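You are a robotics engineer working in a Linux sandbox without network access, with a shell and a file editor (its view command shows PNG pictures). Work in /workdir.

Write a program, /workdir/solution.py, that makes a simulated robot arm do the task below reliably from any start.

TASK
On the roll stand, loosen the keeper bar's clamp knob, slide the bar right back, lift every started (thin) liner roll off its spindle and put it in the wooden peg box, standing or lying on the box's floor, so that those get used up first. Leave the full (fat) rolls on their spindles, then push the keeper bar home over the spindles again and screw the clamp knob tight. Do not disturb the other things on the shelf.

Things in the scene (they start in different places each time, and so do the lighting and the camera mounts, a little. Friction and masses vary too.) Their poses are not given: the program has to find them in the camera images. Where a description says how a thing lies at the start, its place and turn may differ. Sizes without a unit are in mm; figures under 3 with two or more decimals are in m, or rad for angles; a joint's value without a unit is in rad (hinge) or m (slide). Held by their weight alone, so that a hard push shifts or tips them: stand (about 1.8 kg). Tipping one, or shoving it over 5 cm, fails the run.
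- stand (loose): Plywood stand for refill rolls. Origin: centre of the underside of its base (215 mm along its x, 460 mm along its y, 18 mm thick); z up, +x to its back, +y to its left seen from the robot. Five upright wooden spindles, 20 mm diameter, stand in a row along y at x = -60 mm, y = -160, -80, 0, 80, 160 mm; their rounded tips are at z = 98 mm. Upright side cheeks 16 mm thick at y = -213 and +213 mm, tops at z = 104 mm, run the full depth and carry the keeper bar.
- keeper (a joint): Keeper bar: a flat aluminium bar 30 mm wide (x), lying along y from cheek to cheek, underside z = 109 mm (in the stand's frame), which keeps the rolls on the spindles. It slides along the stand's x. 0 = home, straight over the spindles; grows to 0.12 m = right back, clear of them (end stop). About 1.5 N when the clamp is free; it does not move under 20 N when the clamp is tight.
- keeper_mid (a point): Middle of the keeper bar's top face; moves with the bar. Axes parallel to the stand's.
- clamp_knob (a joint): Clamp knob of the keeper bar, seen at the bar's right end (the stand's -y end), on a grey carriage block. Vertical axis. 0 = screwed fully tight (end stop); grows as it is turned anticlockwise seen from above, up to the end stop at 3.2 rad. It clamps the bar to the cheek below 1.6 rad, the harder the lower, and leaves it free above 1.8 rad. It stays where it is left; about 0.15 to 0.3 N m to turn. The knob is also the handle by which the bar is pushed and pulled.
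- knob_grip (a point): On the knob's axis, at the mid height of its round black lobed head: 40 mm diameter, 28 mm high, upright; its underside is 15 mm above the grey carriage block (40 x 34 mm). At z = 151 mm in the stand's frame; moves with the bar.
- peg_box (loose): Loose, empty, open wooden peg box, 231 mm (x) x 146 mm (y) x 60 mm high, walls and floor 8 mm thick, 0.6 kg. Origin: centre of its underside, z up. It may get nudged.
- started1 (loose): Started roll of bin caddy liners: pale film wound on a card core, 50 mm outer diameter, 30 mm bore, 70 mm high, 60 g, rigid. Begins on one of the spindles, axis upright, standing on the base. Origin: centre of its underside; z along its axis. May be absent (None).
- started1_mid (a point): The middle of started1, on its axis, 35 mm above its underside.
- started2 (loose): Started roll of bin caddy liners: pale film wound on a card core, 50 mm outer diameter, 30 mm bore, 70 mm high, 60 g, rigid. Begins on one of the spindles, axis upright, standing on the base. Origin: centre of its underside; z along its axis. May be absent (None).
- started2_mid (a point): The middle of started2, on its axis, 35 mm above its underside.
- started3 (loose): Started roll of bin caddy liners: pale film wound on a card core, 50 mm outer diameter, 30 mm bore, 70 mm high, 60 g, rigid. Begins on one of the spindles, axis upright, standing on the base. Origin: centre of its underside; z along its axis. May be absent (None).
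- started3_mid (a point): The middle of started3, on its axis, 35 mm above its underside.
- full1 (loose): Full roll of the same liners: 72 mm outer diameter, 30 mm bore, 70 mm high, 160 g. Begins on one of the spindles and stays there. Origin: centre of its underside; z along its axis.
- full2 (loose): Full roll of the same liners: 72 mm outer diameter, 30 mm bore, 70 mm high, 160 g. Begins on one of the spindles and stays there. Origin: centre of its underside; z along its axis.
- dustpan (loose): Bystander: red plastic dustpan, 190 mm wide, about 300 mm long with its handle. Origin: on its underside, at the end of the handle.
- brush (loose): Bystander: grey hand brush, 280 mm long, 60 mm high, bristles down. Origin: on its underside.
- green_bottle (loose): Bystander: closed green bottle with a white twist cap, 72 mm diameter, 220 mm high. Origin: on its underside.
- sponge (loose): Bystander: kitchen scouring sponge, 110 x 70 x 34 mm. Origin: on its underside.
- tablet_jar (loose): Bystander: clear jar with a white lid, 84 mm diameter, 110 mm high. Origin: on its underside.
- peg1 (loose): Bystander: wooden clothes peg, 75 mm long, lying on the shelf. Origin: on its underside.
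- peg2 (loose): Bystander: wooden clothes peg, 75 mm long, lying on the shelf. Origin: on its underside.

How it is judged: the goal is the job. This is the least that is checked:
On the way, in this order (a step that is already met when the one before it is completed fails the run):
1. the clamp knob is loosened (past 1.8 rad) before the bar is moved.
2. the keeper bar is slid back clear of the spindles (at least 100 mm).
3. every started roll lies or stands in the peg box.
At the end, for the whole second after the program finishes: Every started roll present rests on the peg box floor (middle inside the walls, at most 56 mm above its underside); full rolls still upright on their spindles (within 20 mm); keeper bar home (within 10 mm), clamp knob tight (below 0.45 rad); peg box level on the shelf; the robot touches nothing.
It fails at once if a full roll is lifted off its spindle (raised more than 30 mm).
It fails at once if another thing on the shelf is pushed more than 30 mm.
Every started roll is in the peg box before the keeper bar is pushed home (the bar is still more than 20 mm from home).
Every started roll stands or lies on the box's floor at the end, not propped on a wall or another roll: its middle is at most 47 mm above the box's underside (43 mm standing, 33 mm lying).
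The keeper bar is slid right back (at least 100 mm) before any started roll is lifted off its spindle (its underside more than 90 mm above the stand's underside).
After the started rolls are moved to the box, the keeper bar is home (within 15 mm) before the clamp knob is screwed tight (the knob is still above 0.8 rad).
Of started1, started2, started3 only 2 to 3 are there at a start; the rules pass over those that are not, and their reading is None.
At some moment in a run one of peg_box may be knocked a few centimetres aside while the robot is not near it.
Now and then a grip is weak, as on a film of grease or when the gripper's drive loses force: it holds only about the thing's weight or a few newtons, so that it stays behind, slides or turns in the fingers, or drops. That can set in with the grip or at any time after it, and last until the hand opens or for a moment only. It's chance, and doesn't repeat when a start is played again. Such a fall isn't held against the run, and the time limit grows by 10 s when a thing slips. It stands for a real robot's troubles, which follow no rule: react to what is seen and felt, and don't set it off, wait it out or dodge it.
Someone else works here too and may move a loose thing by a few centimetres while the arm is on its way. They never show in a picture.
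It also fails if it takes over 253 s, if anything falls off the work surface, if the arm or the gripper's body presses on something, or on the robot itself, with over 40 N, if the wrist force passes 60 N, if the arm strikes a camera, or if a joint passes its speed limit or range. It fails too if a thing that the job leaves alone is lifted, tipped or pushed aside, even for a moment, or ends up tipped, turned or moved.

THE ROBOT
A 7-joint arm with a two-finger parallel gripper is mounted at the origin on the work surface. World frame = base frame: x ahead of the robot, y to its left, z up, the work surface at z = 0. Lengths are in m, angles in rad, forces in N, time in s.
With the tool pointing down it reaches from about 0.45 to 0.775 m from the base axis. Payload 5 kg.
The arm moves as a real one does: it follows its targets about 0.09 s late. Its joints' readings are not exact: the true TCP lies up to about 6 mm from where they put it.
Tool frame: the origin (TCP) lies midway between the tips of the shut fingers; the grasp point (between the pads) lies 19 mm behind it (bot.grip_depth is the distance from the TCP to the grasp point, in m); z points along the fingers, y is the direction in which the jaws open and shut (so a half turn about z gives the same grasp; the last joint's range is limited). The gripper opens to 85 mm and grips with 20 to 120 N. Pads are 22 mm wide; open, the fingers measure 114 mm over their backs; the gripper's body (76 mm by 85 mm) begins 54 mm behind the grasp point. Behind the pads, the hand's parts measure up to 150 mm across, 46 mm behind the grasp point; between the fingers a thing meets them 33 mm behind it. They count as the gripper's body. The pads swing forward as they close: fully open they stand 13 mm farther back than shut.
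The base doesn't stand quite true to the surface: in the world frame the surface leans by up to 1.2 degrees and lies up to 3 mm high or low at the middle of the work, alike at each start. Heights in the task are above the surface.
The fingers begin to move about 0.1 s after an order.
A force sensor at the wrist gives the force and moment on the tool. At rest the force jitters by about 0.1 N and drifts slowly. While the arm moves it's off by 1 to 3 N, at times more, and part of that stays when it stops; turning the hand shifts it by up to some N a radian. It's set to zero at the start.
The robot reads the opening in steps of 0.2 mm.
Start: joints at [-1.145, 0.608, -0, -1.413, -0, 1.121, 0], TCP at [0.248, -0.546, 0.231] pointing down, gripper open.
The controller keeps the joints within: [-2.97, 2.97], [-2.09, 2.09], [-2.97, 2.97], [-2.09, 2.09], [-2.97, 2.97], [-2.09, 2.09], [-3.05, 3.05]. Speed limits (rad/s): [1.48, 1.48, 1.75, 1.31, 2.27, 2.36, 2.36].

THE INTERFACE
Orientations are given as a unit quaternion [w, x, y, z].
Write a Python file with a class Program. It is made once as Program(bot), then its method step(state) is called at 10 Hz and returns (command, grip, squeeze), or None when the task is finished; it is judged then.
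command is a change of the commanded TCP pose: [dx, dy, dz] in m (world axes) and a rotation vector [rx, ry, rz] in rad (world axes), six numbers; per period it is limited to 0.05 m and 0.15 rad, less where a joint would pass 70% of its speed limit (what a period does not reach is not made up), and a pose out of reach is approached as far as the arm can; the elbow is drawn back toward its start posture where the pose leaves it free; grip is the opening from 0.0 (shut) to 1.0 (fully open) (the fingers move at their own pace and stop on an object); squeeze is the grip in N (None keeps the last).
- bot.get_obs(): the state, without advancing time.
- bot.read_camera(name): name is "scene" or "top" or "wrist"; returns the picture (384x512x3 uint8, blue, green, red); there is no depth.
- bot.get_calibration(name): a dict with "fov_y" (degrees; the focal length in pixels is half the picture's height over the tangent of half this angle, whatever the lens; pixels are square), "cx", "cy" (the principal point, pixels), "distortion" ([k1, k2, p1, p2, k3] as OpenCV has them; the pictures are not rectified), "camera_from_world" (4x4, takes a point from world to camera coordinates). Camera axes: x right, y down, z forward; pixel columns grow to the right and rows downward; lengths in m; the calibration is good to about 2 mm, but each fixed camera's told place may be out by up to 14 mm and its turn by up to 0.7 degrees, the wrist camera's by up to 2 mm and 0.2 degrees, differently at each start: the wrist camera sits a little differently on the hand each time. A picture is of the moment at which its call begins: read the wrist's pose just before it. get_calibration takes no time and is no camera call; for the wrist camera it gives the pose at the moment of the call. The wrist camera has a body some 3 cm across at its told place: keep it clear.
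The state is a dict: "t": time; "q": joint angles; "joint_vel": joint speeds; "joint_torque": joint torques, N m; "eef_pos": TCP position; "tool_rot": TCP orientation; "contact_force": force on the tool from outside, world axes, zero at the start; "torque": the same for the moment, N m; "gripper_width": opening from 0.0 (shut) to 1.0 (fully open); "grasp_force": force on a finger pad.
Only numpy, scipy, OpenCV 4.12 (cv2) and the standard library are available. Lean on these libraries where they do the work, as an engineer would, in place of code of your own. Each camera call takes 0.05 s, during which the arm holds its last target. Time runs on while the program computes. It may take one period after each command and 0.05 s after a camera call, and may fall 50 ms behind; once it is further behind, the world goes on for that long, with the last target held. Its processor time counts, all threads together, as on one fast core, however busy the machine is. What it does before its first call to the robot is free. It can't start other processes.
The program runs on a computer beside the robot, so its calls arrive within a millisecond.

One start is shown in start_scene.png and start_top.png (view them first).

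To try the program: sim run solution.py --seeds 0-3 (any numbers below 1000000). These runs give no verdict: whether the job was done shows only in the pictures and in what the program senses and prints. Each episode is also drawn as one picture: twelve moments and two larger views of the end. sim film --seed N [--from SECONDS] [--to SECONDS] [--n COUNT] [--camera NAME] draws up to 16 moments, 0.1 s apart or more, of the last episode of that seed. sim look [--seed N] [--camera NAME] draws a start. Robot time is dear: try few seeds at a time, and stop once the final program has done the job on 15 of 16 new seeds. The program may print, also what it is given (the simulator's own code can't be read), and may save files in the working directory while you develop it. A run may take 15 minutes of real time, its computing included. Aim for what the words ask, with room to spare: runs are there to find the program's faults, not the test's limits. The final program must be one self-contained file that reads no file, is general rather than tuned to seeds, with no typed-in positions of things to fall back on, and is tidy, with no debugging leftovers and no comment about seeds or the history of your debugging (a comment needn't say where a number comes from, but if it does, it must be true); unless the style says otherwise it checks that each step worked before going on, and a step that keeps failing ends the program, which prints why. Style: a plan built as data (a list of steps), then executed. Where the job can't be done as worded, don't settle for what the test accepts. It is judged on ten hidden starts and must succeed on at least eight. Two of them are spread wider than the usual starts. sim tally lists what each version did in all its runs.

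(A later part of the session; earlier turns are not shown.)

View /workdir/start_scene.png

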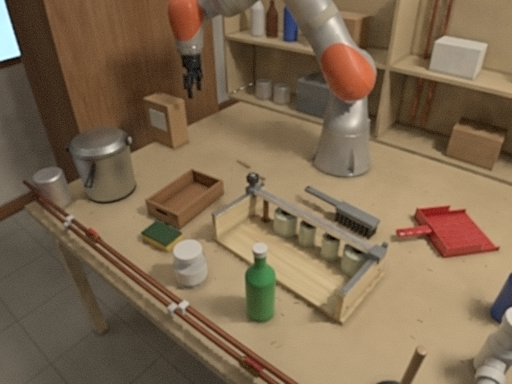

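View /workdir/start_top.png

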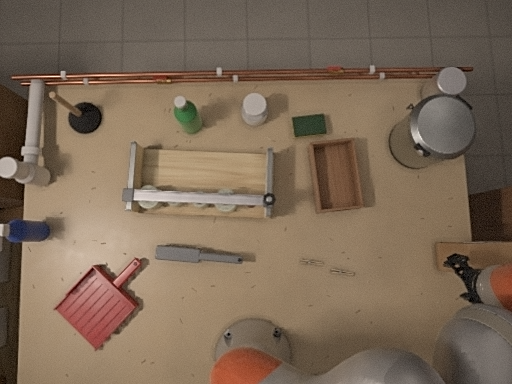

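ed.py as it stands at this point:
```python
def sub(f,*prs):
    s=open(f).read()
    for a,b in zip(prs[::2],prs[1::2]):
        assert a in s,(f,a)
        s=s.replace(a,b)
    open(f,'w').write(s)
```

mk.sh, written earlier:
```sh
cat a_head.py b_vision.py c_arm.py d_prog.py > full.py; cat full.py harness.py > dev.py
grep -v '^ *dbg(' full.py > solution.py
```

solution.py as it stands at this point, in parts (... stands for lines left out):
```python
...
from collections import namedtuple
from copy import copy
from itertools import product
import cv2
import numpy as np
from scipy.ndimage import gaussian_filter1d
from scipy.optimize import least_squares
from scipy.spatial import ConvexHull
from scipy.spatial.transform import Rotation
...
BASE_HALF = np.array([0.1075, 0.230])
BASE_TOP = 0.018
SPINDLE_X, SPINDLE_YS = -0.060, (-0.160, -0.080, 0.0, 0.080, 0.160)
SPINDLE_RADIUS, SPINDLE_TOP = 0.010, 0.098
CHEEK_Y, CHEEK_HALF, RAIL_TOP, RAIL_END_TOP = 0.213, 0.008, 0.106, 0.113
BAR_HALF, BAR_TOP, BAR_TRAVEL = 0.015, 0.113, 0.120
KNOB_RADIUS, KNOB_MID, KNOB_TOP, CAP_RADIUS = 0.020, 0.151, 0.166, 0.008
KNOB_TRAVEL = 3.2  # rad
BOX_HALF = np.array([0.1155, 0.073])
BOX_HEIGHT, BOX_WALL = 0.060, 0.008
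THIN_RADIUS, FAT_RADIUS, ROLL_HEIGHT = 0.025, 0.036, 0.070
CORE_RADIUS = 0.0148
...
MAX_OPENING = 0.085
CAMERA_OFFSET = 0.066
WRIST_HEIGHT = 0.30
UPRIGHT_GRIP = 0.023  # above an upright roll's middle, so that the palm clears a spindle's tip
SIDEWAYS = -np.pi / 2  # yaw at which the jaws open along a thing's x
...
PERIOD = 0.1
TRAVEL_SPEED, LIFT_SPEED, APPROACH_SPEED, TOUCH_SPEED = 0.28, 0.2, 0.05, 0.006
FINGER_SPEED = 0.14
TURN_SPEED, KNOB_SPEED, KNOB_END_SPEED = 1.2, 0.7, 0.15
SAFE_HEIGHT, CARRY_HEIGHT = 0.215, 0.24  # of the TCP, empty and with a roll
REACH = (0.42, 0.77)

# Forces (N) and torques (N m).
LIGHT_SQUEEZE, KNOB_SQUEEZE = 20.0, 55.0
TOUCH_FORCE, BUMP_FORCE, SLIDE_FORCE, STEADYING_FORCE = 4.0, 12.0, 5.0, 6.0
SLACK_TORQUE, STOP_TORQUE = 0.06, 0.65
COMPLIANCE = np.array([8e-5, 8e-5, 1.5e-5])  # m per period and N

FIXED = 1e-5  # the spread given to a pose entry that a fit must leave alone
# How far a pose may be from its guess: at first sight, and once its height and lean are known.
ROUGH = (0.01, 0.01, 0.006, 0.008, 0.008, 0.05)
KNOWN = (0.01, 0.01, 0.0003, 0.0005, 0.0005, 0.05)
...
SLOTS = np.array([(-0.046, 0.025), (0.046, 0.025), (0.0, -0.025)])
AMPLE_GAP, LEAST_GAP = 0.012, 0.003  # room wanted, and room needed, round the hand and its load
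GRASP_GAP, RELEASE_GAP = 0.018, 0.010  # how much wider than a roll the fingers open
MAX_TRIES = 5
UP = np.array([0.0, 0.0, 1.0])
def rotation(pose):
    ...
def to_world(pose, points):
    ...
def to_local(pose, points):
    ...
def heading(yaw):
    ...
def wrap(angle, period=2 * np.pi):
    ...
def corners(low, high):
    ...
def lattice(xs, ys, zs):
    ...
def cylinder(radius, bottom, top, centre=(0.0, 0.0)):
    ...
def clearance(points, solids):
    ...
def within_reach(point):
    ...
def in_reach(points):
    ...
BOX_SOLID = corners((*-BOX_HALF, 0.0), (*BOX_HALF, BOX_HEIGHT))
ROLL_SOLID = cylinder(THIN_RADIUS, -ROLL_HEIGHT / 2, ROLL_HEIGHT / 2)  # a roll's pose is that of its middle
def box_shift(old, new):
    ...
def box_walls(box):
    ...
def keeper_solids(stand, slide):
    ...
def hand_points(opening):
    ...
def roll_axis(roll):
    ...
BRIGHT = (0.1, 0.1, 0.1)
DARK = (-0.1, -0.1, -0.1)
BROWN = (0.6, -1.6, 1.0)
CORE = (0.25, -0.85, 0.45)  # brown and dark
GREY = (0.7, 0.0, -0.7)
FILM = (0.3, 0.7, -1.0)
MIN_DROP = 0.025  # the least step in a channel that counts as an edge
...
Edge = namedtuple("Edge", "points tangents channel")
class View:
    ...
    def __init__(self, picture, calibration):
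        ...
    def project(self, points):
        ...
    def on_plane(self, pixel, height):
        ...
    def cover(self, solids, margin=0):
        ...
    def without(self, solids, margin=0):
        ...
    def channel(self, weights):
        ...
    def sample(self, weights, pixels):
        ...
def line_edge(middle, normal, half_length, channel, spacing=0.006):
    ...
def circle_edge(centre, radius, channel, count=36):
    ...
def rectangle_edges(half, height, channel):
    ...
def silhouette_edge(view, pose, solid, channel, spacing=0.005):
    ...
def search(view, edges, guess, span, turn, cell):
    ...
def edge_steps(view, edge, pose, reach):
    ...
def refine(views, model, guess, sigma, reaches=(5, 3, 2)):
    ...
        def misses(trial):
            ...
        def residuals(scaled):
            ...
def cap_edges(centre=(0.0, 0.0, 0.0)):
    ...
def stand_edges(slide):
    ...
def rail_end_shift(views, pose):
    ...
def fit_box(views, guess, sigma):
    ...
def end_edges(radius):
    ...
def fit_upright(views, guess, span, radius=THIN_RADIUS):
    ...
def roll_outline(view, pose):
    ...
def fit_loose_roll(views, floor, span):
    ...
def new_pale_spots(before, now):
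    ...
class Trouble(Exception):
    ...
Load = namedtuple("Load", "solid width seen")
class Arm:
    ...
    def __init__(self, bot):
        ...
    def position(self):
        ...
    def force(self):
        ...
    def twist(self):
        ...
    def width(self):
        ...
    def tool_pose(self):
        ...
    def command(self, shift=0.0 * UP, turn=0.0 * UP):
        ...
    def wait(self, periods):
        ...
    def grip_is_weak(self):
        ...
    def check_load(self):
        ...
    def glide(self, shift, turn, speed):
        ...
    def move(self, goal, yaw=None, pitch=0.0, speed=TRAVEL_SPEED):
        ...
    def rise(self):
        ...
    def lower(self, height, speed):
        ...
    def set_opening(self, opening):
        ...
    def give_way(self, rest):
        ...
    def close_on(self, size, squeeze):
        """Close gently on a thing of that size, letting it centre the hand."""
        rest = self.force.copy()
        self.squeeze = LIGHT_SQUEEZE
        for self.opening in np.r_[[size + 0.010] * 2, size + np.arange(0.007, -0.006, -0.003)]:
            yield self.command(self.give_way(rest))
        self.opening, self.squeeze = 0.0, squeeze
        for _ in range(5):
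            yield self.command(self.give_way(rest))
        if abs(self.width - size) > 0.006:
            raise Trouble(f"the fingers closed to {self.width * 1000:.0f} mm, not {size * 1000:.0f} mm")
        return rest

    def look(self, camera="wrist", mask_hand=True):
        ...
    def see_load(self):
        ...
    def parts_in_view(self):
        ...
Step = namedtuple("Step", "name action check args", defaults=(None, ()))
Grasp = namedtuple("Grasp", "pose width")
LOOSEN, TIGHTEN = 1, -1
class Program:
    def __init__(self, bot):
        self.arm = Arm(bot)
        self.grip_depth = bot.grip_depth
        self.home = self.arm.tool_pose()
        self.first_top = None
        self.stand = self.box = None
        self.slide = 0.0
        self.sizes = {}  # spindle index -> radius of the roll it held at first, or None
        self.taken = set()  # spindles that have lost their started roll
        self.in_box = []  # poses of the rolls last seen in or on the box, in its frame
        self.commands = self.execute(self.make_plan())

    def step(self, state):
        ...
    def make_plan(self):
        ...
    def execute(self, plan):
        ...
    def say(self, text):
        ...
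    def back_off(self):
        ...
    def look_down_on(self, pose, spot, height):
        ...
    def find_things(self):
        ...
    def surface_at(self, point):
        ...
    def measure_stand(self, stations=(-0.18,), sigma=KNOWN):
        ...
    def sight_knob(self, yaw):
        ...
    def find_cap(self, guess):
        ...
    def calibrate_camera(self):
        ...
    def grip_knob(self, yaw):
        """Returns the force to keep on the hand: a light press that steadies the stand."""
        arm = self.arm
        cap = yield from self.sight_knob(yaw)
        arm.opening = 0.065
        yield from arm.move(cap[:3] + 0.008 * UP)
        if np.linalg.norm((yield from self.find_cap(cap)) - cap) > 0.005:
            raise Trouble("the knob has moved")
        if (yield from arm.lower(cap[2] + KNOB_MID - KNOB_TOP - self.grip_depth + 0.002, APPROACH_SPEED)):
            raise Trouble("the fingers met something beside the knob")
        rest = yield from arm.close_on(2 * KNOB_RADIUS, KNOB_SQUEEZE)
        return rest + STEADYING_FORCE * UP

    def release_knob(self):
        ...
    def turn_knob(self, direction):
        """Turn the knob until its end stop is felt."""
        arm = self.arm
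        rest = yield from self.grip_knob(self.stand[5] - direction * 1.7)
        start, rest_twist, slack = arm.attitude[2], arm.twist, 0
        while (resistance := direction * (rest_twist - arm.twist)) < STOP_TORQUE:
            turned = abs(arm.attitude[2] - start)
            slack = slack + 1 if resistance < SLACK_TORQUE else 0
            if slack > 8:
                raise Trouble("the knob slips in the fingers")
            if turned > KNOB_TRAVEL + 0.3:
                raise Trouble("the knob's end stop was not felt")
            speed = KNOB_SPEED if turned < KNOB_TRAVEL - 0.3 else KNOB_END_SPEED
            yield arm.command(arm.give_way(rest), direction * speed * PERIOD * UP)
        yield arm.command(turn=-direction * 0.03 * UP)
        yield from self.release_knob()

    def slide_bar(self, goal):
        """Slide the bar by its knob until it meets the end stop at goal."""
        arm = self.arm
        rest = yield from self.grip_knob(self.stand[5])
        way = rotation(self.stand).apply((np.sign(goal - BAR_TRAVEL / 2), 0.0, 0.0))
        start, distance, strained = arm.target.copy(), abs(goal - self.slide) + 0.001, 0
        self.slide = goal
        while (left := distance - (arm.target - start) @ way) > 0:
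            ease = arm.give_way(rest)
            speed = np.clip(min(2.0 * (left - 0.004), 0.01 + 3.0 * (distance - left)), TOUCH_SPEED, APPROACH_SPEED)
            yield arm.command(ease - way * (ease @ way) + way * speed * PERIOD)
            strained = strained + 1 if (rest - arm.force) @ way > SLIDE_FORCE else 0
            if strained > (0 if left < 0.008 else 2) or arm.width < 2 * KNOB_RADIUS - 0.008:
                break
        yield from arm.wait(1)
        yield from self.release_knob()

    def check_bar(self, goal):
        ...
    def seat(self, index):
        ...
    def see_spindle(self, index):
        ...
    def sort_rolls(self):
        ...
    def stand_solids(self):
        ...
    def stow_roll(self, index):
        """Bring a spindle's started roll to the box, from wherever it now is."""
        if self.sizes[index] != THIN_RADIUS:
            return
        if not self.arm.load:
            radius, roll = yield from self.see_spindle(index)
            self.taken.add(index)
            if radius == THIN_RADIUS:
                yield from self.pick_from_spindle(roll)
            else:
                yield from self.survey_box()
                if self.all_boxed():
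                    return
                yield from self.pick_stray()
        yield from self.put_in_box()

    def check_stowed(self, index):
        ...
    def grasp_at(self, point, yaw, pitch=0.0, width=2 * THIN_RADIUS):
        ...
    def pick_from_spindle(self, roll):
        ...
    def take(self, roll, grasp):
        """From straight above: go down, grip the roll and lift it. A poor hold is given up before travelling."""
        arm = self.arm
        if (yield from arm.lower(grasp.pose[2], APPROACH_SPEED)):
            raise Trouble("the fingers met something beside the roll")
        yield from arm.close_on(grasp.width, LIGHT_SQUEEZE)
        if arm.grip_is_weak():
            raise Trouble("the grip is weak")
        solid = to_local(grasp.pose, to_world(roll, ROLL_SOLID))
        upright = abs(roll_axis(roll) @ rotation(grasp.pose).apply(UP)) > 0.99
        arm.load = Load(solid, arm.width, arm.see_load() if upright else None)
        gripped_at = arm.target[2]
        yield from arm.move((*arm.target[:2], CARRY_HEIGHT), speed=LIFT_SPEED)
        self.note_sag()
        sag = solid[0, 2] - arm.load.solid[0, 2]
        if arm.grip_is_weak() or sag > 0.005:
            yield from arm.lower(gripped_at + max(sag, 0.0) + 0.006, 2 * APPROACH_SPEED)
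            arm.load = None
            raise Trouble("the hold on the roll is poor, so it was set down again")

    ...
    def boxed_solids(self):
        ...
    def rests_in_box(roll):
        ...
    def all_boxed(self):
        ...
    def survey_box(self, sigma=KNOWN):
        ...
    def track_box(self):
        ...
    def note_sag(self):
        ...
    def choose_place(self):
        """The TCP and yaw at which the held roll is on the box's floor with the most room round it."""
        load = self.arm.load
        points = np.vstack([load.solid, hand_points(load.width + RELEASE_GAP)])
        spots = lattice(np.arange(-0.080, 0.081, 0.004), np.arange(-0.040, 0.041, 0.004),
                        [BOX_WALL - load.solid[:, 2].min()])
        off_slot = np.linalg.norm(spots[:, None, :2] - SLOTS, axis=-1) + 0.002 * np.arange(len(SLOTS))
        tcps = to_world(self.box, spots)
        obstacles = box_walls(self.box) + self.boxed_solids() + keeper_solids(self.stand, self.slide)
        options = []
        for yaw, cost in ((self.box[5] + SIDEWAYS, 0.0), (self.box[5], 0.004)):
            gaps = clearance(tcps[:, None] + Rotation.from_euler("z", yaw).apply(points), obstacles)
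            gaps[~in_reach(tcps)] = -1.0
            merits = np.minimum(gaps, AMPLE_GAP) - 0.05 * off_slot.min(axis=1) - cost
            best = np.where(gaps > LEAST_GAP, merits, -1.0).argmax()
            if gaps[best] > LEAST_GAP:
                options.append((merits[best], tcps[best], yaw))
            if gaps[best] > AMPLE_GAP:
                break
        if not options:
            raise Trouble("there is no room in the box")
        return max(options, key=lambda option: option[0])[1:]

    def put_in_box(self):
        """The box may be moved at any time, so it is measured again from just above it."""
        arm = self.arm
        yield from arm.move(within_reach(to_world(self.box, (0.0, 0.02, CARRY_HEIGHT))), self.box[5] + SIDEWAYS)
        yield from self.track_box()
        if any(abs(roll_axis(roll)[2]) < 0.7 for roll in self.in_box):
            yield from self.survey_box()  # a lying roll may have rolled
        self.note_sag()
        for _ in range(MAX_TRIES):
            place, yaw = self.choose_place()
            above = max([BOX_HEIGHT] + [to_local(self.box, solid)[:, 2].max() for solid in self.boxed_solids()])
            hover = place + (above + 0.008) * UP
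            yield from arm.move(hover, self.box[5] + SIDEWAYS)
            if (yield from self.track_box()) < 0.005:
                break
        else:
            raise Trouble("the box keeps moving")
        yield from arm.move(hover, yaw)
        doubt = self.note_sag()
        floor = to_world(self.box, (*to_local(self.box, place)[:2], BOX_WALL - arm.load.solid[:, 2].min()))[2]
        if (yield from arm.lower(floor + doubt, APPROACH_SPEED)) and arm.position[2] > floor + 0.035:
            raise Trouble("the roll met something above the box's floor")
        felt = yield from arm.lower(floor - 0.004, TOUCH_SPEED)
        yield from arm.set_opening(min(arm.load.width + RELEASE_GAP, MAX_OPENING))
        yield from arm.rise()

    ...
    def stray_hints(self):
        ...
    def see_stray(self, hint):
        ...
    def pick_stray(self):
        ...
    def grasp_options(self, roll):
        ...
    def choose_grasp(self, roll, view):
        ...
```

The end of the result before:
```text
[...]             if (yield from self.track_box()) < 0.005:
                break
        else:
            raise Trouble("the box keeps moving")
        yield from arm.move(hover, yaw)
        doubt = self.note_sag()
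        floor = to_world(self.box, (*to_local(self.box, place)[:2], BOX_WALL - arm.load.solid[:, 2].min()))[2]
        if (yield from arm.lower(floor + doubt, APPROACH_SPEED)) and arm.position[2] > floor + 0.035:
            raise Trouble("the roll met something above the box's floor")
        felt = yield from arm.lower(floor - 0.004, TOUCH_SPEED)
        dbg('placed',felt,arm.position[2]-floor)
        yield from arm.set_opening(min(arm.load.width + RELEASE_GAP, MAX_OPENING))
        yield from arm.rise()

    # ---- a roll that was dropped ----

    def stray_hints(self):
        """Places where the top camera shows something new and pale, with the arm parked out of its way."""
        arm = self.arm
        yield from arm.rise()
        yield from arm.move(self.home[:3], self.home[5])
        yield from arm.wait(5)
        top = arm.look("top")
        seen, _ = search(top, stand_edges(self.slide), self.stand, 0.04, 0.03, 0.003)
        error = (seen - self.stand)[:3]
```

```bash
cd /workdir; python3 - <<'E'
from ed import sub
sub('a_head.py',"SLACK_TORQUE, STOP_TORQUE = 0.06","SLACK_TORQUE, STOP_TORQUE = 0.04")
sub('c_arm.py',"        return rest\n","")
sub('d_prog.py','''"""Returns the force to keep on the hand: a light press that steadies the stand."""''','''"""Returns the force to keep on the hand (a light press that steadies the stand) and its idle twist."""''',
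'''        rest = yield from arm.close_on(2 * KNOB_RADIUS, KNOB_SQUEEZE)
        return rest + STEADYING_FORCE * UP
''','''        rest = arm.force + STEADYING_FORCE * UP, arm.twist
        yield from arm.close_on(2 * KNOB_RADIUS, KNOB_SQUEEZE)
        return rest
''','''        rest = yield from self.grip_knob(self.stand[5] - direction * 1.7)
        start, rest_twist, slack = arm.attitude[2], arm.twist, 0
''','''        rest, rest_twist = yield from self.grip_knob(self.stand[5] - direction * 1.7)
        start, slack = arm.attitude[2], 0
        stop_angle = KNOB_TRAVEL if direction == LOOSEN else 0.0
''',"            turned = abs(arm.attitude[2] - start)\n","","if turned > KNOB_TRAVEL + 0.3","if abs(arm.attitude[2] - start) > KNOB_TRAVEL + 0.3",
'''            speed = KNOB_SPEED if turned < KNOB_TRAVEL - 0.3 else KNOB_END_SPEED
            yield arm.command(arm.give_way(rest), direction * speed * PERIOD * UP)
''','''            turn = direction * PERIOD * (KNOB_END_SPEED if abs(self.knob - stop_angle) < 0.3 else KNOB_SPEED)
            if slack < 3:
                self.knob += turn
            yield arm.command(arm.give_way(rest), turn * UP)
        self.knob = stop_angle
''',"        rest = yield from self.grip_knob(self.stand[5])","        rest, _ = yield from self.grip_knob(self.stand[5])",
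"        self.slide = 0.0\n","        self.slide = 0.0  # the bar's distance from home\n        self.knob = 0.0  # the knob's angle, reckoned from the hand's turning\n",
'''        if not self.arm.load:
            radius, roll = yield from self.see_spindle(index)
            self.taken.add(index)
''','''        if not self.arm.load:
            radius = None
            if index not in self.taken or np.linalg.norm((self.arm.position - self.seat(index)[:3])[:2]) < 0.12:
                radius, roll = yield from self.see_spindle(index)
            self.taken.add(index)
''','''        yield from arm.close_on(grasp.width, LIGHT_SQUEEZE)
        if arm.grip_is_weak():
            raise Trouble("the grip is weak")
''','''        yield from arm.close_on(grasp.width, LIGHT_SQUEEZE)
        if arm.grip_is_weak():
            self.say("the grip is weak; gripping again")
            yield from arm.set_opening(grasp.width + RELEASE_GAP)
            yield from arm.close_on(grasp.width, LIGHT_SQUEEZE)
''','''"""The TCP and yaw at which the held roll is on the box's floor with the most room round it."""''','''"""The TCP (in the box's frame) and yaw that put the held roll on the floor with room round it."""''',
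"merits[best], tcps[best], yaw","merits[best], spots[best], yaw",
'''            place, yaw = self.choose_place()
            above = max([BOX_HEIGHT] + [to_local(self.box, solid)[:, 2].max() for solid in self.boxed_solids()])
            hover = place + (above + 0.008) * UP
            yield from arm.move(hover, self.box[5] + SIDEWAYS)''','''            spot, yaw = self.choose_place()
            highest = max([BOX_HEIGHT] + [to_world(roll, ROLL_SOLID)[:, 2].max() for roll in self.in_box])
            hover = spot + (highest + 0.008) * UP
            yield from arm.move(to_world(self.box, hover), self.box[5] + SIDEWAYS)''',
"        yield from arm.move(hover, yaw)\n","        yield from arm.move(to_world(self.box, hover), yaw)\n","(*to_local(self.box, place)[:2], BOX_WALL","(*spot[:2], BOX_WALL",
'''        felt = yield from arm.lower(floor - 0.004, TOUCH_SPEED)
        dbg('placed',felt,arm.position[2]-floor)''','''        yield from arm.lower(floor - 0.004, TOUCH_SPEED)
        dbg('placed',arm.position[2]-floor)''')
E
sh mk.sh; cat solution.py
```

```text
"""Move the started liner rolls from the roll stand into the peg box.

The fixed top camera gives rough places; the wrist camera measures each thing
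again just before the hand goes to it. The job is a list of steps (see
Program.make_plan), each with an action and a check.
"""
from collections import namedtuple
from copy import copy
from itertools import product

import cv2
import numpy as np
from scipy.ndimage import gaussian_filter1d
from scipy.optimize import least_squares
from scipy.spatial import ConvexHull
from scipy.spatial.transform import Rotation

cv2.setNumThreads(1)

# Sizes of things (m), each in its own frame.
BASE_HALF = np.array([0.1075, 0.230])
BASE_TOP = 0.018
SPINDLE_X, SPINDLE_YS = -0.060, (-0.160, -0.080, 0.0, 0.080, 0.160)
SPINDLE_RADIUS, SPINDLE_TOP = 0.010, 0.098
CHEEK_Y, CHEEK_HALF, RAIL_TOP, RAIL_END_TOP = 0.213, 0.008, 0.106, 0.113
BAR_HALF, BAR_TOP, BAR_TRAVEL = 0.015, 0.113, 0.120
KNOB_RADIUS, KNOB_MID, KNOB_TOP, CAP_RADIUS = 0.020, 0.151, 0.166, 0.008
KNOB_TRAVEL = 3.2  # rad
BOX_HALF = np.array([0.1155, 0.073])
BOX_HEIGHT, BOX_WALL = 0.060, 0.008
THIN_RADIUS, FAT_RADIUS, ROLL_HEIGHT = 0.025, 0.036, 0.070
CORE_RADIUS = 0.0148

# The hand (m).
MAX_OPENING = 0.085
CAMERA_OFFSET = 0.066
WRIST_HEIGHT = 0.30
UPRIGHT_GRIP = 0.023  # above an upright roll's middle, so that the palm clears a spindle's tip
SIDEWAYS = -np.pi / 2  # yaw at which the jaws open along a thing's x

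# Motion (s, m/s, rad/s, m).
PERIOD = 0.1
TRAVEL_SPEED, LIFT_SPEED, APPROACH_SPEED, TOUCH_SPEED = 0.28, 0.2, 0.05, 0.006
FINGER_SPEED = 0.14
TURN_SPEED, KNOB_SPEED, KNOB_END_SPEED = 1.2, 0.7, 0.15
SAFE_HEIGHT, CARRY_HEIGHT = 0.215, 0.24  # of the TCP, empty and with a roll
REACH = (0.42, 0.77)

# Forces (N) and torques (N m).
LIGHT_SQUEEZE, KNOB_SQUEEZE = 20.0, 55.0
TOUCH_FORCE, BUMP_FORCE, SLIDE_FORCE, STEADYING_FORCE = 4.0, 12.0, 5.0, 6.0
SLACK_TORQUE, STOP_TORQUE = 0.04, 0.65
COMPLIANCE = np.array([8e-5, 8e-5, 1.5e-5])  # m per period and N

FIXED = 1e-5  # the spread given to a pose entry that a fit must leave alone
# How far a pose may be from its guess: at first sight, and once its height and lean are known.
ROUGH = (0.01, 0.01, 0.006, 0.008, 0.008, 0.05)
KNOWN = (0.01, 0.01, 0.0003, 0.0005, 0.0005, 0.05)

# Where the rolls go in the box (x, y) if there is room: a zigzag leaves space for the fingers.
SLOTS = np.array([(-0.046, 0.025), (0.046, 0.025), (0.0, -0.025)])
AMPLE_GAP, LEAST_GAP = 0.012, 0.003  # room wanted, and room needed, round the hand and its load
GRASP_GAP, RELEASE_GAP = 0.018, 0.010  # how much wider than a roll the fingers open

MAX_TRIES = 5

UP = np.array([0.0, 0.0, 1.0])


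# --------------------------------------------------------------------------
# Geometry. A pose is an array [x, y, z, roll, pitch, yaw].
# --------------------------------------------------------------------------

def rotation(pose):
    return Rotation.from_euler("xyz", pose[3:6])


def to_world(pose, points):
    return rotation(pose).apply(points) + pose[:3]


def to_local(pose, points):
    return rotation(pose).inv().apply(points - pose[:3])


def heading(yaw):
    return np.array([np.cos(yaw), np.sin(yaw), 0.0])


def wrap(angle, period=2 * np.pi):
    return (angle + period / 2) % period - period / 2


def corners(low, high):
    return lattice(*zip(low, high))


def lattice(xs, ys, zs):
    return np.array(np.meshgrid(xs, ys, zs), float).reshape(3, -1).T


def cylinder(radius, bottom, top, centre=(0.0, 0.0)):
    rim = radius * np.array([heading(a) for a in np.linspace(0, 2 * np.pi, 24, endpoint=False)])
    return np.vstack([rim + (*centre, bottom), rim + (*centre, top)])


def clearance(points, solids):
    """Least gap between points (..., n, 3) coming down from above and convex solids (point clouds)."""
    gaps = np.full(points.shape[:-2], np.inf)
    for solid in solids:
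        sides = ConvexHull(solid[:, :2]).equations.astype(np.float32)
        beside = (points[..., :2].astype(np.float32) @ sides[:, :2].T + sides[:, 2]).max(axis=-1)
        gaps = np.minimum(gaps, np.maximum(beside, points[..., 2] - solid[:, 2].max()).min(axis=-1))
    return gaps


def within_reach(point):
    """The point, moved along its radius into the arm's reach."""
    radius = np.linalg.norm(point[:2])
    return np.r_[point[:2] * np.clip(radius, *REACH) / radius, point[2]]


def in_reach(points):
    radius = np.linalg.norm(points[..., :2], axis=-1)
    return (REACH[0] < radius) & (radius < REACH[1])


BOX_SOLID = corners((*-BOX_HALF, 0.0), (*BOX_HALF, BOX_HEIGHT))
ROLL_SOLID = cylinder(THIN_RADIUS, -ROLL_HEIGHT / 2, ROLL_HEIGHT / 2)  # a roll's pose is that of its middle


def box_shift(old, new):
    """How far the box's corners lie apart, at most, between two poses."""
    return np.linalg.norm((to_world(new, BOX_SOLID) - to_world(old, BOX_SOLID))[:, :2], axis=1).max()


def box_walls(box):
    inner = BOX_HALF - BOX_WALL
    return [to_world(box, corners((*side * low, 0.0), (*side * BOX_HALF, BOX_HEIGHT)))
            for side in (-1, 1) for low in (np.array([inner[0], -BOX_HALF[1]]), np.array([-BOX_HALF[0], inner[1]]))]


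def keeper_solids(stand, slide):
    """The metal on top of the stand: bar, carriages, rails and knob."""
    x = SPINDLE_X + slide
    parts = [corners((x - BAR_HALF, -CHEEK_Y, RAIL_TOP), (x + BAR_HALF, CHEEK_Y, BAR_TOP)),
             cylinder(KNOB_RADIUS, BAR_TOP, KNOB_TOP, (x, -CHEEK_Y))]
    for y in (-CHEEK_Y, CHEEK_Y):
        parts.append(corners((x - 0.020, y - 0.017, 0.1), (x + 0.020, y + 0.017, 0.122)))
        parts.append(corners((-BASE_HALF[0], y - CHEEK_HALF, 0.1), (BASE_HALF[0], y + CHEEK_HALF, RAIL_END_TOP)))
    return [to_world(stand, part) for part in parts]


def hand_points(opening):
    """Points on the outside of the hand, from the TCP, with z up and the jaws along y."""
    half = opening / 2
    parts = [lattice(np.linspace(-0.038, 0.038, 7), np.linspace(-0.043, 0.043, 7), [0.073]),
             lattice(CAMERA_OFFSET + np.array([-0.018, 0.018]), [-0.026, 0.009], [0.125])]
    for side in (-1, 1):
        parts.append(lattice([-0.011, 0.0, 0.011], side * np.array([half, half + 0.007, half + 0.0145]), [0.003]))
        parts.append(lattice([-0.018, 0.0, 0.018], side * np.array([half + 0.010, half + 0.022]), [0.045]))
        parts.append(lattice([-0.020, 0.0, 0.020], side * np.array([0.052, 0.063, 0.075]), [0.065]))
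    return np.vstack(parts)


def roll_axis(roll):
    return rotation(roll).apply(UP)


# --------------------------------------------------------------------------
# Vision
# --------------------------------------------------------------------------

# Weights on log (blue, green, red). The colour ratios hardly change in shadow.
BRIGHT = (0.1, 0.1, 0.1)
DARK = (-0.1, -0.1, -0.1)
BROWN = (0.6, -1.6, 1.0)
CORE = (0.25, -0.85, 0.45)  # brown and dark
GREY = (0.7, 0.0, -0.7)
FILM = (0.3, 0.7, -1.0)
MIN_DROP = 0.025  # the least step in a channel that counts as an edge

# Points on a contour, their tangents (anticlockwise seen from above), and the
# channel that is higher inside the contour than outside.
Edge = namedtuple("Edge", "points tangents channel")


class View:
    """One picture with its calibration, and a mask of the pixels to use."""

    def __init__(self, picture, calibration):
        self.picture = picture
        self.log = np.log(cv2.GaussianBlur(picture.astype(np.float32), (0, 0), 0.8) + 8.0)
        self.focal = picture.shape[0] / 2 / np.tan(np.radians(calibration["fov_y"]) / 2)
        self.centre = np.array([calibration["cx"], calibration["cy"]])
        self.distortion = np.asarray(calibration["distortion"], float)
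        self.extrinsic = np.asarray(calibration["camera_from_world"])
        self.position = np.linalg.inv(self.extrinsic)[:3, 3]
        self.clear = np.ones(picture.shape[:2], bool)

    def project(self, points):
        local = points @ self.extrinsic[:3, :3].T + self.extrinsic[:3, 3]
        ideal = local[..., :2] / np.maximum(local[..., 2:], 1e-3)
        r2 = np.minimum((ideal ** 2).sum(-1, keepdims=True), 1.5)
        k1, k2, p1, p2, k3 = self.distortion
        skew = np.array([p2, p1])
        bent = ideal * (1 + r2 * (k1 + r2 * (k2 + r2 * k3)) + 2 * (ideal @ skew)[..., None]) + r2 * skew
        return bent * self.focal + self.centre

    def on_plane(self, pixel, height):
        matrix = np.array([[self.focal, 0, self.centre[0]], [0, self.focal, self.centre[1]], [0, 0, 1]])
        ideal = cv2.undistortPoints(np.array([[pixel]], float), matrix, self.distortion).ravel()
        ray = self.extrinsic[:3, :3].T @ (*ideal, 1.0)
        return self.position + ray * (height - self.position[2]) / ray[2]

    def cover(self, solids, margin=0):
        """Mask of the pixels that convex solids (point clouds) cover, grown by margin pixels."""
        mask = np.zeros(self.clear.shape, np.uint8)
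        for solid in solids:
            cv2.fillConvexPoly(mask, cv2.convexHull(np.round(self.project(solid)).astype(np.int32)), 1)
        return cv2.dilate(mask, np.ones((2 * margin + 1,) * 2, np.uint8)) > 0

    def without(self, solids, margin=0):
        """The same view with the solids masked out."""
        other = copy(self)
        other.clear = self.clear & ~self.cover(solids, margin)
        return other

    def channel(self, weights):
        """The weighted log colour, NaN where it is masked out."""
        return np.where(self.clear, self.log @ np.float32(weights), np.float32(np.nan))

    def sample(self, weights, pixels):
        return cv2.remap(self.channel(weights), pixels.astype(np.float32), None,
                         cv2.INTER_LINEAR, borderValue=np.nan)


def line_edge(middle, normal, half_length, channel, spacing=0.006):
    tangent = np.cross(UP, normal)
    steps = np.linspace(-half_length, half_length, max(3, int(2 * half_length / spacing)))
    return Edge(middle + steps[:, None] * tangent, np.tile(tangent, (len(steps), 1)), channel)


def circle_edge(centre, radius, channel, count=36):
    normals = np.array([heading(a) for a in np.linspace(0, 2 * np.pi, count, endpoint=False)])
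    return Edge(np.asarray(centre) + radius * normals, np.cross(UP, normals), channel)


def rectangle_edges(half, height, channel):
    normals = [(axis, side * np.eye(3)[axis]) for axis in (0, 1) for side in (-1, 1)]
    return [line_edge(normal * half[axis] + height * UP, normal, half[1 - axis] - 0.004, channel)
            for axis, normal in normals]


def silhouette_edge(view, pose, solid, channel, spacing=0.005):
    """The outline in view of the convex solid (a cloud of points) at pose."""
    pixels = view.project(to_world(pose, solid)).astype(np.float32)
    loop = solid[cv2.convexHull(pixels, clockwise=True, returnPoints=False)[:, 0]]
    sides = np.roll(loop, -1, axis=0) - loop
    lengths = np.linalg.norm(sides, axis=1)
    ends = np.cumsum(lengths)
    along = np.arange(spacing / 2, ends[-1], spacing)
    index = np.searchsorted(ends, along)
    tangents = sides[index] / lengths[index, None]
    return Edge(loop[index] + tangents * (along - ends[index] + lengths[index])[:, None], tangents, channel)


def search(view, edges, guess, span, turn, cell):
    """Best pose within +-span (x, y) and +-turn (yaw) of guess, and its score (0..1).

    Correlates the edges' normals with the gradient of the picture, redrawn as
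    seen from straight above at each edge's height.
    """
    half = int(max(np.linalg.norm(e.points[:, :2], axis=1).max() for e in edges) / cell) + 2
    shifts = np.ceil(np.broadcast_to(span, 2) / cell).astype(int)
    xs, ys = (guess[i] + cell * np.arange(-half - shifts[i], half + shifts[i] + 1) for i in (0, 1))
    grid = np.stack(np.meshgrid(xs, ys, [guess[2]], indexing="ij"), -1)[:, :, 0]
    layers = {}
    for edge in edges:
        layers.setdefault((edge.channel, round(edge.points[0, 2], 2)), []).append(edge)
    gradients = {}
    for key, members in layers.items():
        pixels = view.project(grid + members[0].points[0, 2] * UP)
        plan = cv2.GaussianBlur(view.sample(members[0].channel, pixels), (5, 5), 1.2)
        slope = np.nan_to_num(np.stack(np.gradient(plan), -1))
        gradients[key] = slope / (np.linalg.norm(slope, axis=-1, keepdims=True) + 0.015)
    best, best_score = None, -np.inf
    for yaw in guess[5] + np.linspace(-turn, turn, 1 + 2 * int(np.ceil(turn * half / 2))):
        spin = Rotation.from_euler("z", yaw)
        score = 0.0
        for key, members in layers.items():
            template = np.zeros((2 * half + 1, 2 * half + 1, 2), np.float32)
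            for edge in members:
                cells = np.round(spin.apply(edge.points)[:, :2] / cell).astype(int) + half
                np.add.at(template, tuple(cells.T), np.cross(UP, spin.apply(edge.tangents))[:, :2])
            score = score + cv2.matchTemplate(gradients[key], template, cv2.TM_CCORR)
        if score.max() > best_score:
            best_score, best = score.max(), np.array(guess, float)
            best[:2] += cell * (np.array(np.unravel_index(score.argmax(), score.shape)) - shifts)
            best[5] = yaw
    return best, best_score / sum(len(e.points) for e in edges)


def edge_steps(view, edge, pose, reach):
    """How much the channel drops across the edge, at offsets up to +-reach pixels.

    Returns the drops (NaN out of sight), their pixels, and the outward normals
    in the picture.
    """
    points = to_world(pose, edge.points)
    pixels = view.project(points)
    along = view.project(points + 1e-3 * rotation(pose).apply(edge.tangents)) - pixels
    across = along[:, ::-1] * (-1, 1) / np.linalg.norm(along, axis=1, keepdims=True)
    lines = pixels[:, None] + np.arange(-reach - 1, reach + 1.01, 0.25)[:, None] * across[:, None]
    profiles = view.sample(edge.channel, lines)
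    return profiles[:, :-8] - profiles[:, 8:], lines[:, 4:-4], across


def refine(views, model, guess, sigma, reaches=(5, 3, 2)):
    """Fit a pose to the edges in the views; model(view, pose) gives the edges.

    sigma says how far each pose entry may be from guess. Returns the pose and
    the share of the edge points in sight that it explains.
    """
    pose, sigma = np.array(guess, float), np.asarray(sigma)
    for reach in reaches:
        matches, in_sight = [], 0
        for view in views:
            edges = model(view, pose)
            drops, pixels, across = map(np.vstack, zip(*(edge_steps(view, e, pose, reach) for e in edges)))
            seen = np.isfinite(drops).all(axis=1)
            in_sight += seen.sum()
            drops = np.nan_to_num(drops)
            found = np.flatnonzero(seen & (drops.max(axis=1) > MIN_DROP))
            if len(found):
                matches.append((view, np.vstack([e.points for e in edges])[found],
                                pixels[found, drops[found].argmax(axis=1)], across[found]))
        if not matches:
            return pose, 0.0

        def misses(trial):
            return np.concatenate([((view.project(to_world(trial, points)) - hits) * across).sum(axis=1)
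                                   for view, points, hits, across in matches])
< truncated lines 344-826 >
...x), 0.012, radius) for radius in (THIN_RADIUS, FAT_RADIUS)}
        radius = max(fits, key=lambda key: fits[key][1])
        roll, support = fits[radius]
        return (radius, roll) if support > 0.62 else (None, None)

    def sort_rolls(self):
        for index in reversed(range(len(SPINDLE_YS))):
            self.sizes[index], _ = yield from self.see_spindle(index)
        radii = list(self.sizes.values())
        if radii.count(FAT_RADIUS) != 2 or radii.count(THIN_RADIUS) < 2:
            yield from self.measure_stand()
            raise Trouble("the rolls seen do not add up")

    def stand_solids(self):
        """What stands up from the stand's base: the keeper, and each spindle or its roll."""
        solids = keeper_solids(self.stand, self.slide)
        for index, y in enumerate(SPINDLE_YS):
            solids.append(to_world(self.stand, cylinder(SPINDLE_RADIUS, BASE_TOP, SPINDLE_TOP, (SPINDLE_X, y))))
            if self.sizes[index] and index not in self.taken:
                solids.append(to_world(self.seat(index), cylinder(self.sizes[index], -ROLL_HEIGHT / 2, ROLL_HEIGHT / 2)))
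        return solids

    def stow_roll(self, index):
        """Bring a spindle's started roll to the box, from wherever it now is."""
        if self.sizes[index] != THIN_RADIUS:
            return
        if not self.arm.load:
            radius = None
            if index not in self.taken or np.linalg.norm((self.arm.position - self.seat(index)[:3])[:2]) < 0.12:
                radius, roll = yield from self.see_spindle(index)
            self.taken.add(index)
            if radius == THIN_RADIUS:
                yield from self.pick_from_spindle(roll)
            else:
                yield from self.survey_box()
                if self.all_boxed():
                    return
                yield from self.pick_stray()
        yield from self.put_in_box()

    def check_stowed(self, index):
        if self.sizes[index] == THIN_RADIUS:
            yield from self.survey_box()
            if not self.all_boxed():
                raise Trouble("a started roll does not rest on the box's floor")

    def grasp_at(self, point, yaw, pitch=0.0, width=2 * THIN_RADIUS):
        """The grasp that has point between the middles of the pads."""
        pose = np.r_[point, 0.0, pitch, yaw]
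        return Grasp(np.r_[to_world(pose, -self.grip_depth * UP), pose[3:]], width)

    def pick_from_spindle(self, roll):
        grasp = self.grasp_at(roll[:3] + UPRIGHT_GRIP * UP, self.stand[5] + SIDEWAYS)
        self.arm.opening = 0.075
        yield from self.arm.move(roll[:3] + (ROLL_HEIGHT / 2 + 0.022) * UP, grasp.pose[5])
        again, support = fit_upright([self.arm.look()], roll, 0.012)
        if support < 0.5 or np.linalg.norm((again - roll)[:2]) > 0.005:
            yield from self.measure_stand()
            raise Trouble("the roll is not where it was")
        yield from self.take(roll, grasp)

    def take(self, roll, grasp):
        """From straight above: go down, grip the roll and lift it. A poor hold is given up before travelling."""
        arm = self.arm
        if (yield from arm.lower(grasp.pose[2], APPROACH_SPEED)):
            raise Trouble("the fingers met something beside the roll")
        yield from arm.close_on(grasp.width, LIGHT_SQUEEZE)
        if arm.grip_is_weak():
            self.say("the grip is weak; gripping again")
            yield from arm.set_opening(grasp.width + RELEASE_GAP)
            yield from arm.close_on(grasp.width, LIGHT_SQUEEZE)
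        solid = to_local(grasp.pose, to_world(roll, ROLL_SOLID))
        upright = abs(roll_axis(roll) @ rotation(grasp.pose).apply(UP)) > 0.99
        arm.load = Load(solid, arm.width, arm.see_load() if upright else None)
        gripped_at = arm.target[2]
        yield from arm.move((*arm.target[:2], CARRY_HEIGHT), speed=LIFT_SPEED)
        self.note_sag()
        sag = solid[0, 2] - arm.load.solid[0, 2]
        if arm.grip_is_weak() or sag > 0.005:
            yield from arm.lower(gripped_at + max(sag, 0.0) + 0.006, 2 * APPROACH_SPEED)
            arm.load = None
            raise Trouble("the hold on the roll is poor, so it was set down again")

    # ---- the box ----

    def boxed_solids(self):
        return [to_world(self.box, to_world(roll, ROLL_SOLID)) for roll in self.in_box]

    @staticmethod
    def rests_in_box(roll):
        """Whether a roll (pose in the box's frame) stands or lies flat on the floor."""
        upright = abs(roll_axis(roll)[2])
        height = BOX_WALL + (ROLL_HEIGHT / 2 if upright > 0.7 else THIN_RADIUS)
        inside = np.all(np.abs(roll[:2]) < BOX_HALF - BOX_WALL - THIN_RADIUS + 0.006)
        return inside and roll[2] < height + 0.009 and (upright > 0.985 or upright < 0.25)

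    def all_boxed(self):
        return sum(map(self.rests_in_box, self.in_box)) >= len(self.taken)

    def survey_box(self, sigma=KNOWN):
        """Measure the box and the rolls in it from well above."""
        for height in (0.26, 0.26, 0.38, 0.26):
            views = []
            for x in (-0.03, 0.03):
                views.append((yield from self.look_down_on(self.box, (x, 0.0), height)))
            box, support = fit_box(views, self.box, sigma)
            if support > 0.5:
                moved, self.box = box_shift(self.box, box), box
                if moved < 0.03:
                    break
        else:
            raise Trouble("the box cannot be found")
        self.in_box = []
        while len(self.in_box) < len(self.taken) - bool(self.arm.load):
            free = [view.without(self.boxed_solids(), 1) for view in views]
            roll = fit_loose_roll(free, to_world(box, BOX_WALL * UP), (0.10, 0.07))
            if roll is None:
                break
            self.in_box.append(np.r_[to_local(box, roll[:3]), (rotation(box).inv() * rotation(roll)).as_euler("xyz")])

    def track_box(self):
        """Measure the box from where the hand is. Returns how far it has moved."""
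        before = self.box
        box, support = fit_box([self.arm.look().without(self.boxed_solids())], before, KNOWN)
        if support > 0.5:
            self.box = box
        if support <= 0.5 or (self.in_box and box_shift(before, box) > 0.012):
            yield from self.survey_box()
        return box_shift(before, self.box)

    def note_sag(self):
        """Allow for the roll having slid in the fingers. Returns how unsure its height still is."""
        arm, load = self.arm, self.arm.load
        seen = None if load.seen is None else arm.see_load()
        if seen is None:
            return 0.025
        arm.load = load._replace(solid=load.solid + (seen - load.seen) * UP, seen=seen)
        return 0.006 + 0.3 * abs(seen - load.seen)

    def choose_place(self):
        """The TCP (in the box's frame) and yaw that put the held roll on the floor with room round it."""
        load = self.arm.load
        points = np.vstack([load.solid, hand_points(load.width + RELEASE_GAP)])
        spots = lattice(np.arange(-0.080, 0.081, 0.004), np.arange(-0.040, 0.041, 0.004),
                        [BOX_WALL - load.solid[:, 2].min()])
        off_slot = np.linalg.norm(spots[:, None, :2] - SLOTS, axis=-1) + 0.002 * np.arange(len(SLOTS))
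        tcps = to_world(self.box, spots)
        obstacles = box_walls(self.box) + self.boxed_solids() + keeper_solids(self.stand, self.slide)
        options = []
        for yaw, cost in ((self.box[5] + SIDEWAYS, 0.0), (self.box[5], 0.004)):
            gaps = clearance(tcps[:, None] + Rotation.from_euler("z", yaw).apply(points), obstacles)
            gaps[~in_reach(tcps)] = -1.0
            merits = np.minimum(gaps, AMPLE_GAP) - 0.05 * off_slot.min(axis=1) - cost
            best = np.where(gaps > LEAST_GAP, merits, -1.0).argmax()
            if gaps[best] > LEAST_GAP:
                options.append((merits[best], spots[best], yaw))
            if gaps[best] > AMPLE_GAP:
                break
        if not options:
            raise Trouble("there is no room in the box")
        return max(options, key=lambda option: option[0])[1:]

    def put_in_box(self):
        """The box may be moved at any time, so it is measured again from just above it."""
        arm = self.arm
        yield from arm.move(within_reach(to_world(self.box, (0.0, 0.02, CARRY_HEIGHT))), self.box[5] + SIDEWAYS)
        yield from self.track_box()
        if any(abs(roll_axis(roll)[2]) < 0.7 for roll in self.in_box):
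            yield from self.survey_box()  # a lying roll may have rolled
        self.note_sag()
        for _ in range(MAX_TRIES):
            spot, yaw = self.choose_place()
            highest = max([BOX_HEIGHT] + [to_world(roll, ROLL_SOLID)[:, 2].max() for roll in self.in_box])
            hover = spot + (highest + 0.008) * UP
            yield from arm.move(to_world(self.box, hover), self.box[5] + SIDEWAYS)
            if (yield from self.track_box()) < 0.005:
                break
        else:
            raise Trouble("the box keeps moving")
        yield from arm.move(to_world(self.box, hover), yaw)
        doubt = self.note_sag()
        floor = to_world(self.box, (*spot[:2], BOX_WALL - arm.load.solid[:, 2].min()))[2]
        if (yield from arm.lower(floor + doubt, APPROACH_SPEED)) and arm.position[2] > floor + 0.035:
            raise Trouble("the roll met something above the box's floor")
        yield from arm.lower(floor - 0.004, TOUCH_SPEED)
        yield from arm.set_opening(min(arm.load.width + RELEASE_GAP, MAX_OPENING))
        yield from arm.rise()

    # ---- a roll that was dropped ----

    def stray_hints(self):
        """Places where the top camera shows something new and pale, with the arm parked out of its way."""
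        arm = self.arm
        yield from arm.rise()
        yield from arm.move(self.home[:3], self.home[5])
        yield from arm.wait(5)
        top = arm.look("top")
        seen, _ = search(top, stand_edges(self.slide), self.stand, 0.04, 0.03, 0.003)
        error = (seen - self.stand)[:3]
        known = self.stand_solids() + self.boxed_solids()
        spots = new_pale_spots(self.first_top, top.without([solid + error for solid in known], 1))
        places = [top.on_plane(spot, self.stand[2] + 0.04) - error for spot in spots]
        return [place for place in places if np.linalg.norm(place - within_reach(place)) < 0.12
                and np.linalg.norm((place - self.home[:3])[:2]) > 0.2][:3]

    def see_stray(self, hint):
        """Two pictures from above hint, and the roll in them (or None)."""
        floor = self.surface_at(hint)
        frame = np.r_[floor, 0, 0, np.arctan2(floor[1], floor[0])]
        views = []
        for y in (0.0, -0.07):
            view = yield from self.look_down_on(frame, (0.0, y), 0.26)
            views.append(view.without(self.stand_solids() + self.boxed_solids(), 1))
        return views[0], fit_loose_roll(views, floor, 0.04)

    def pick_stray(self):
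        """Pick up a roll that is propped in the box or has fallen elsewhere."""
        propped = [roll for roll in self.in_box if not self.rests_in_box(roll)]
        self.in_box = [roll for roll in self.in_box if self.rests_in_box(roll)]
        hints = [to_world(self.box, roll[:3]) for roll in propped] or (yield from self.stray_hints())
        for hint in hints:
            view, roll = yield from self.see_stray(hint)
            if roll is not None:
                break
        else:
            raise Trouble("the dropped roll is nowhere to be seen within reach")
        grasp = self.choose_grasp(roll, view)
        arm, (x, y, _, _, pitch, yaw) = self.arm, grasp.pose
        arm.opening = min(grasp.width + GRASP_GAP, MAX_OPENING)
        yield from arm.move((x, y, CARRY_HEIGHT), yaw, pitch)
        yield from arm.move((x, y, to_world(roll, ROLL_SOLID)[:, 2].max() + 0.025))
        view = arm.look().without(self.stand_solids() + self.boxed_solids())
        _, support = refine([view], roll_outline, roll, (0.002,) * 3 + (FIXED,) * 3, (6, 4))
        if support < 0.3:
            raise Trouble("the dropped roll has moved")
        yield from self.take(roll, grasp)

    def grasp_options(self, roll):
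        """Ways to grip a roll, each with a cost (m of clearance) for being less sure."""
        axis, middle = roll_axis(roll), roll[:3] + 0.004 * UP
        if abs(axis[2]) > 0.9:
            for yaw, pitch in product(np.arange(0, 2 * np.pi, 0.15), (0.0, -0.3, 0.3)):
                yield self.grasp_at(roll[:3] + UPRIGHT_GRIP * UP, yaw, pitch), 0.012 * abs(pitch)
            return
        along = np.arctan2(axis[1], axis[0])
        for turn, pitch in product((0.0, np.pi), (0.0, -0.3, 0.3, -0.55, 0.55)):
            for shift in (0.0, -0.01, 0.01, -0.02, 0.02):
                yield self.grasp_at(middle + shift * axis, along + turn, pitch), 0.012 * abs(pitch) + 0.1 * abs(shift)
            if abs(axis[2]) < 0.25:  # by its ends, beside the bore
                yaw = along + turn + np.pi / 2
                for shift in (-0.014, 0.014):
                    yield (self.grasp_at(middle + shift * heading(yaw), yaw, pitch, ROLL_HEIGHT),
                           0.012 * abs(pitch) + 0.003)

    def choose_grasp(self, roll, view):
        """The grasp that keeps the hand clearest of the known things and of the clutter in view."""
        others = view.without([to_world(roll, ROLL_SOLID)], 6)
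        film, brown = others.channel(FILM), others.channel(BROWN)
        clutter = (film > np.nanmedian(film) + 0.12) | (brown > np.nanmedian(brown) + 0.4)
        floors = [self.surface_at(roll[:3]) + corners((-0.1, -0.1, 0.0), (0.1, 0.1, 0.0)),
                  to_world(self.stand, corners((*-BASE_HALF, 0.0), (*BASE_HALF, BASE_TOP))),
                  to_world(self.box, corners((*-BOX_HALF, 0.0), (*BOX_HALF, BOX_WALL)))]
        grasps, costs = zip(*self.grasp_options(roll))
        poses = np.array([grasp.pose for grasp in grasps])
        hands = np.array([to_world(g.pose, hand_points(min(g.width + GRASP_GAP, MAX_OPENING))) for g in grasps])
        gaps = clearance(hands, floors + self.stand_solids() + box_walls(self.box) + self.boxed_solids())
        hits = cv2.remap(clutter.astype(np.uint8), view.project(hands).astype(np.float32), None, cv2.INTER_NEAREST)
        tips_hit = (hits * (hands[..., 2] < poses[:, 2:3] + 0.03)).any(axis=1)
        azimuth = np.arctan2(roll[1], roll[0])
        turns = wrap(poses[:, 5] - azimuth)
        wrists = np.array([to_world(pose, WRIST_HEIGHT * UP) for pose in poses])
        usable = (gaps > LEAST_GAP) & ~tips_hit & (np.abs(turns) < 2.5) & in_reach(wrists)
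        if not usable.any():
            raise Trouble("the dropped roll lies where the hand cannot get at it")
        merits = np.minimum(gaps, AMPLE_GAP) - costs - 0.03 * hits.mean(axis=1) - 0.0005 * np.abs(turns)
        best = np.where(usable, merits, -np.inf).argmax()
        return Grasp(np.r_[poses[best, :5], azimuth + turns[best]], grasps[best].width)
```

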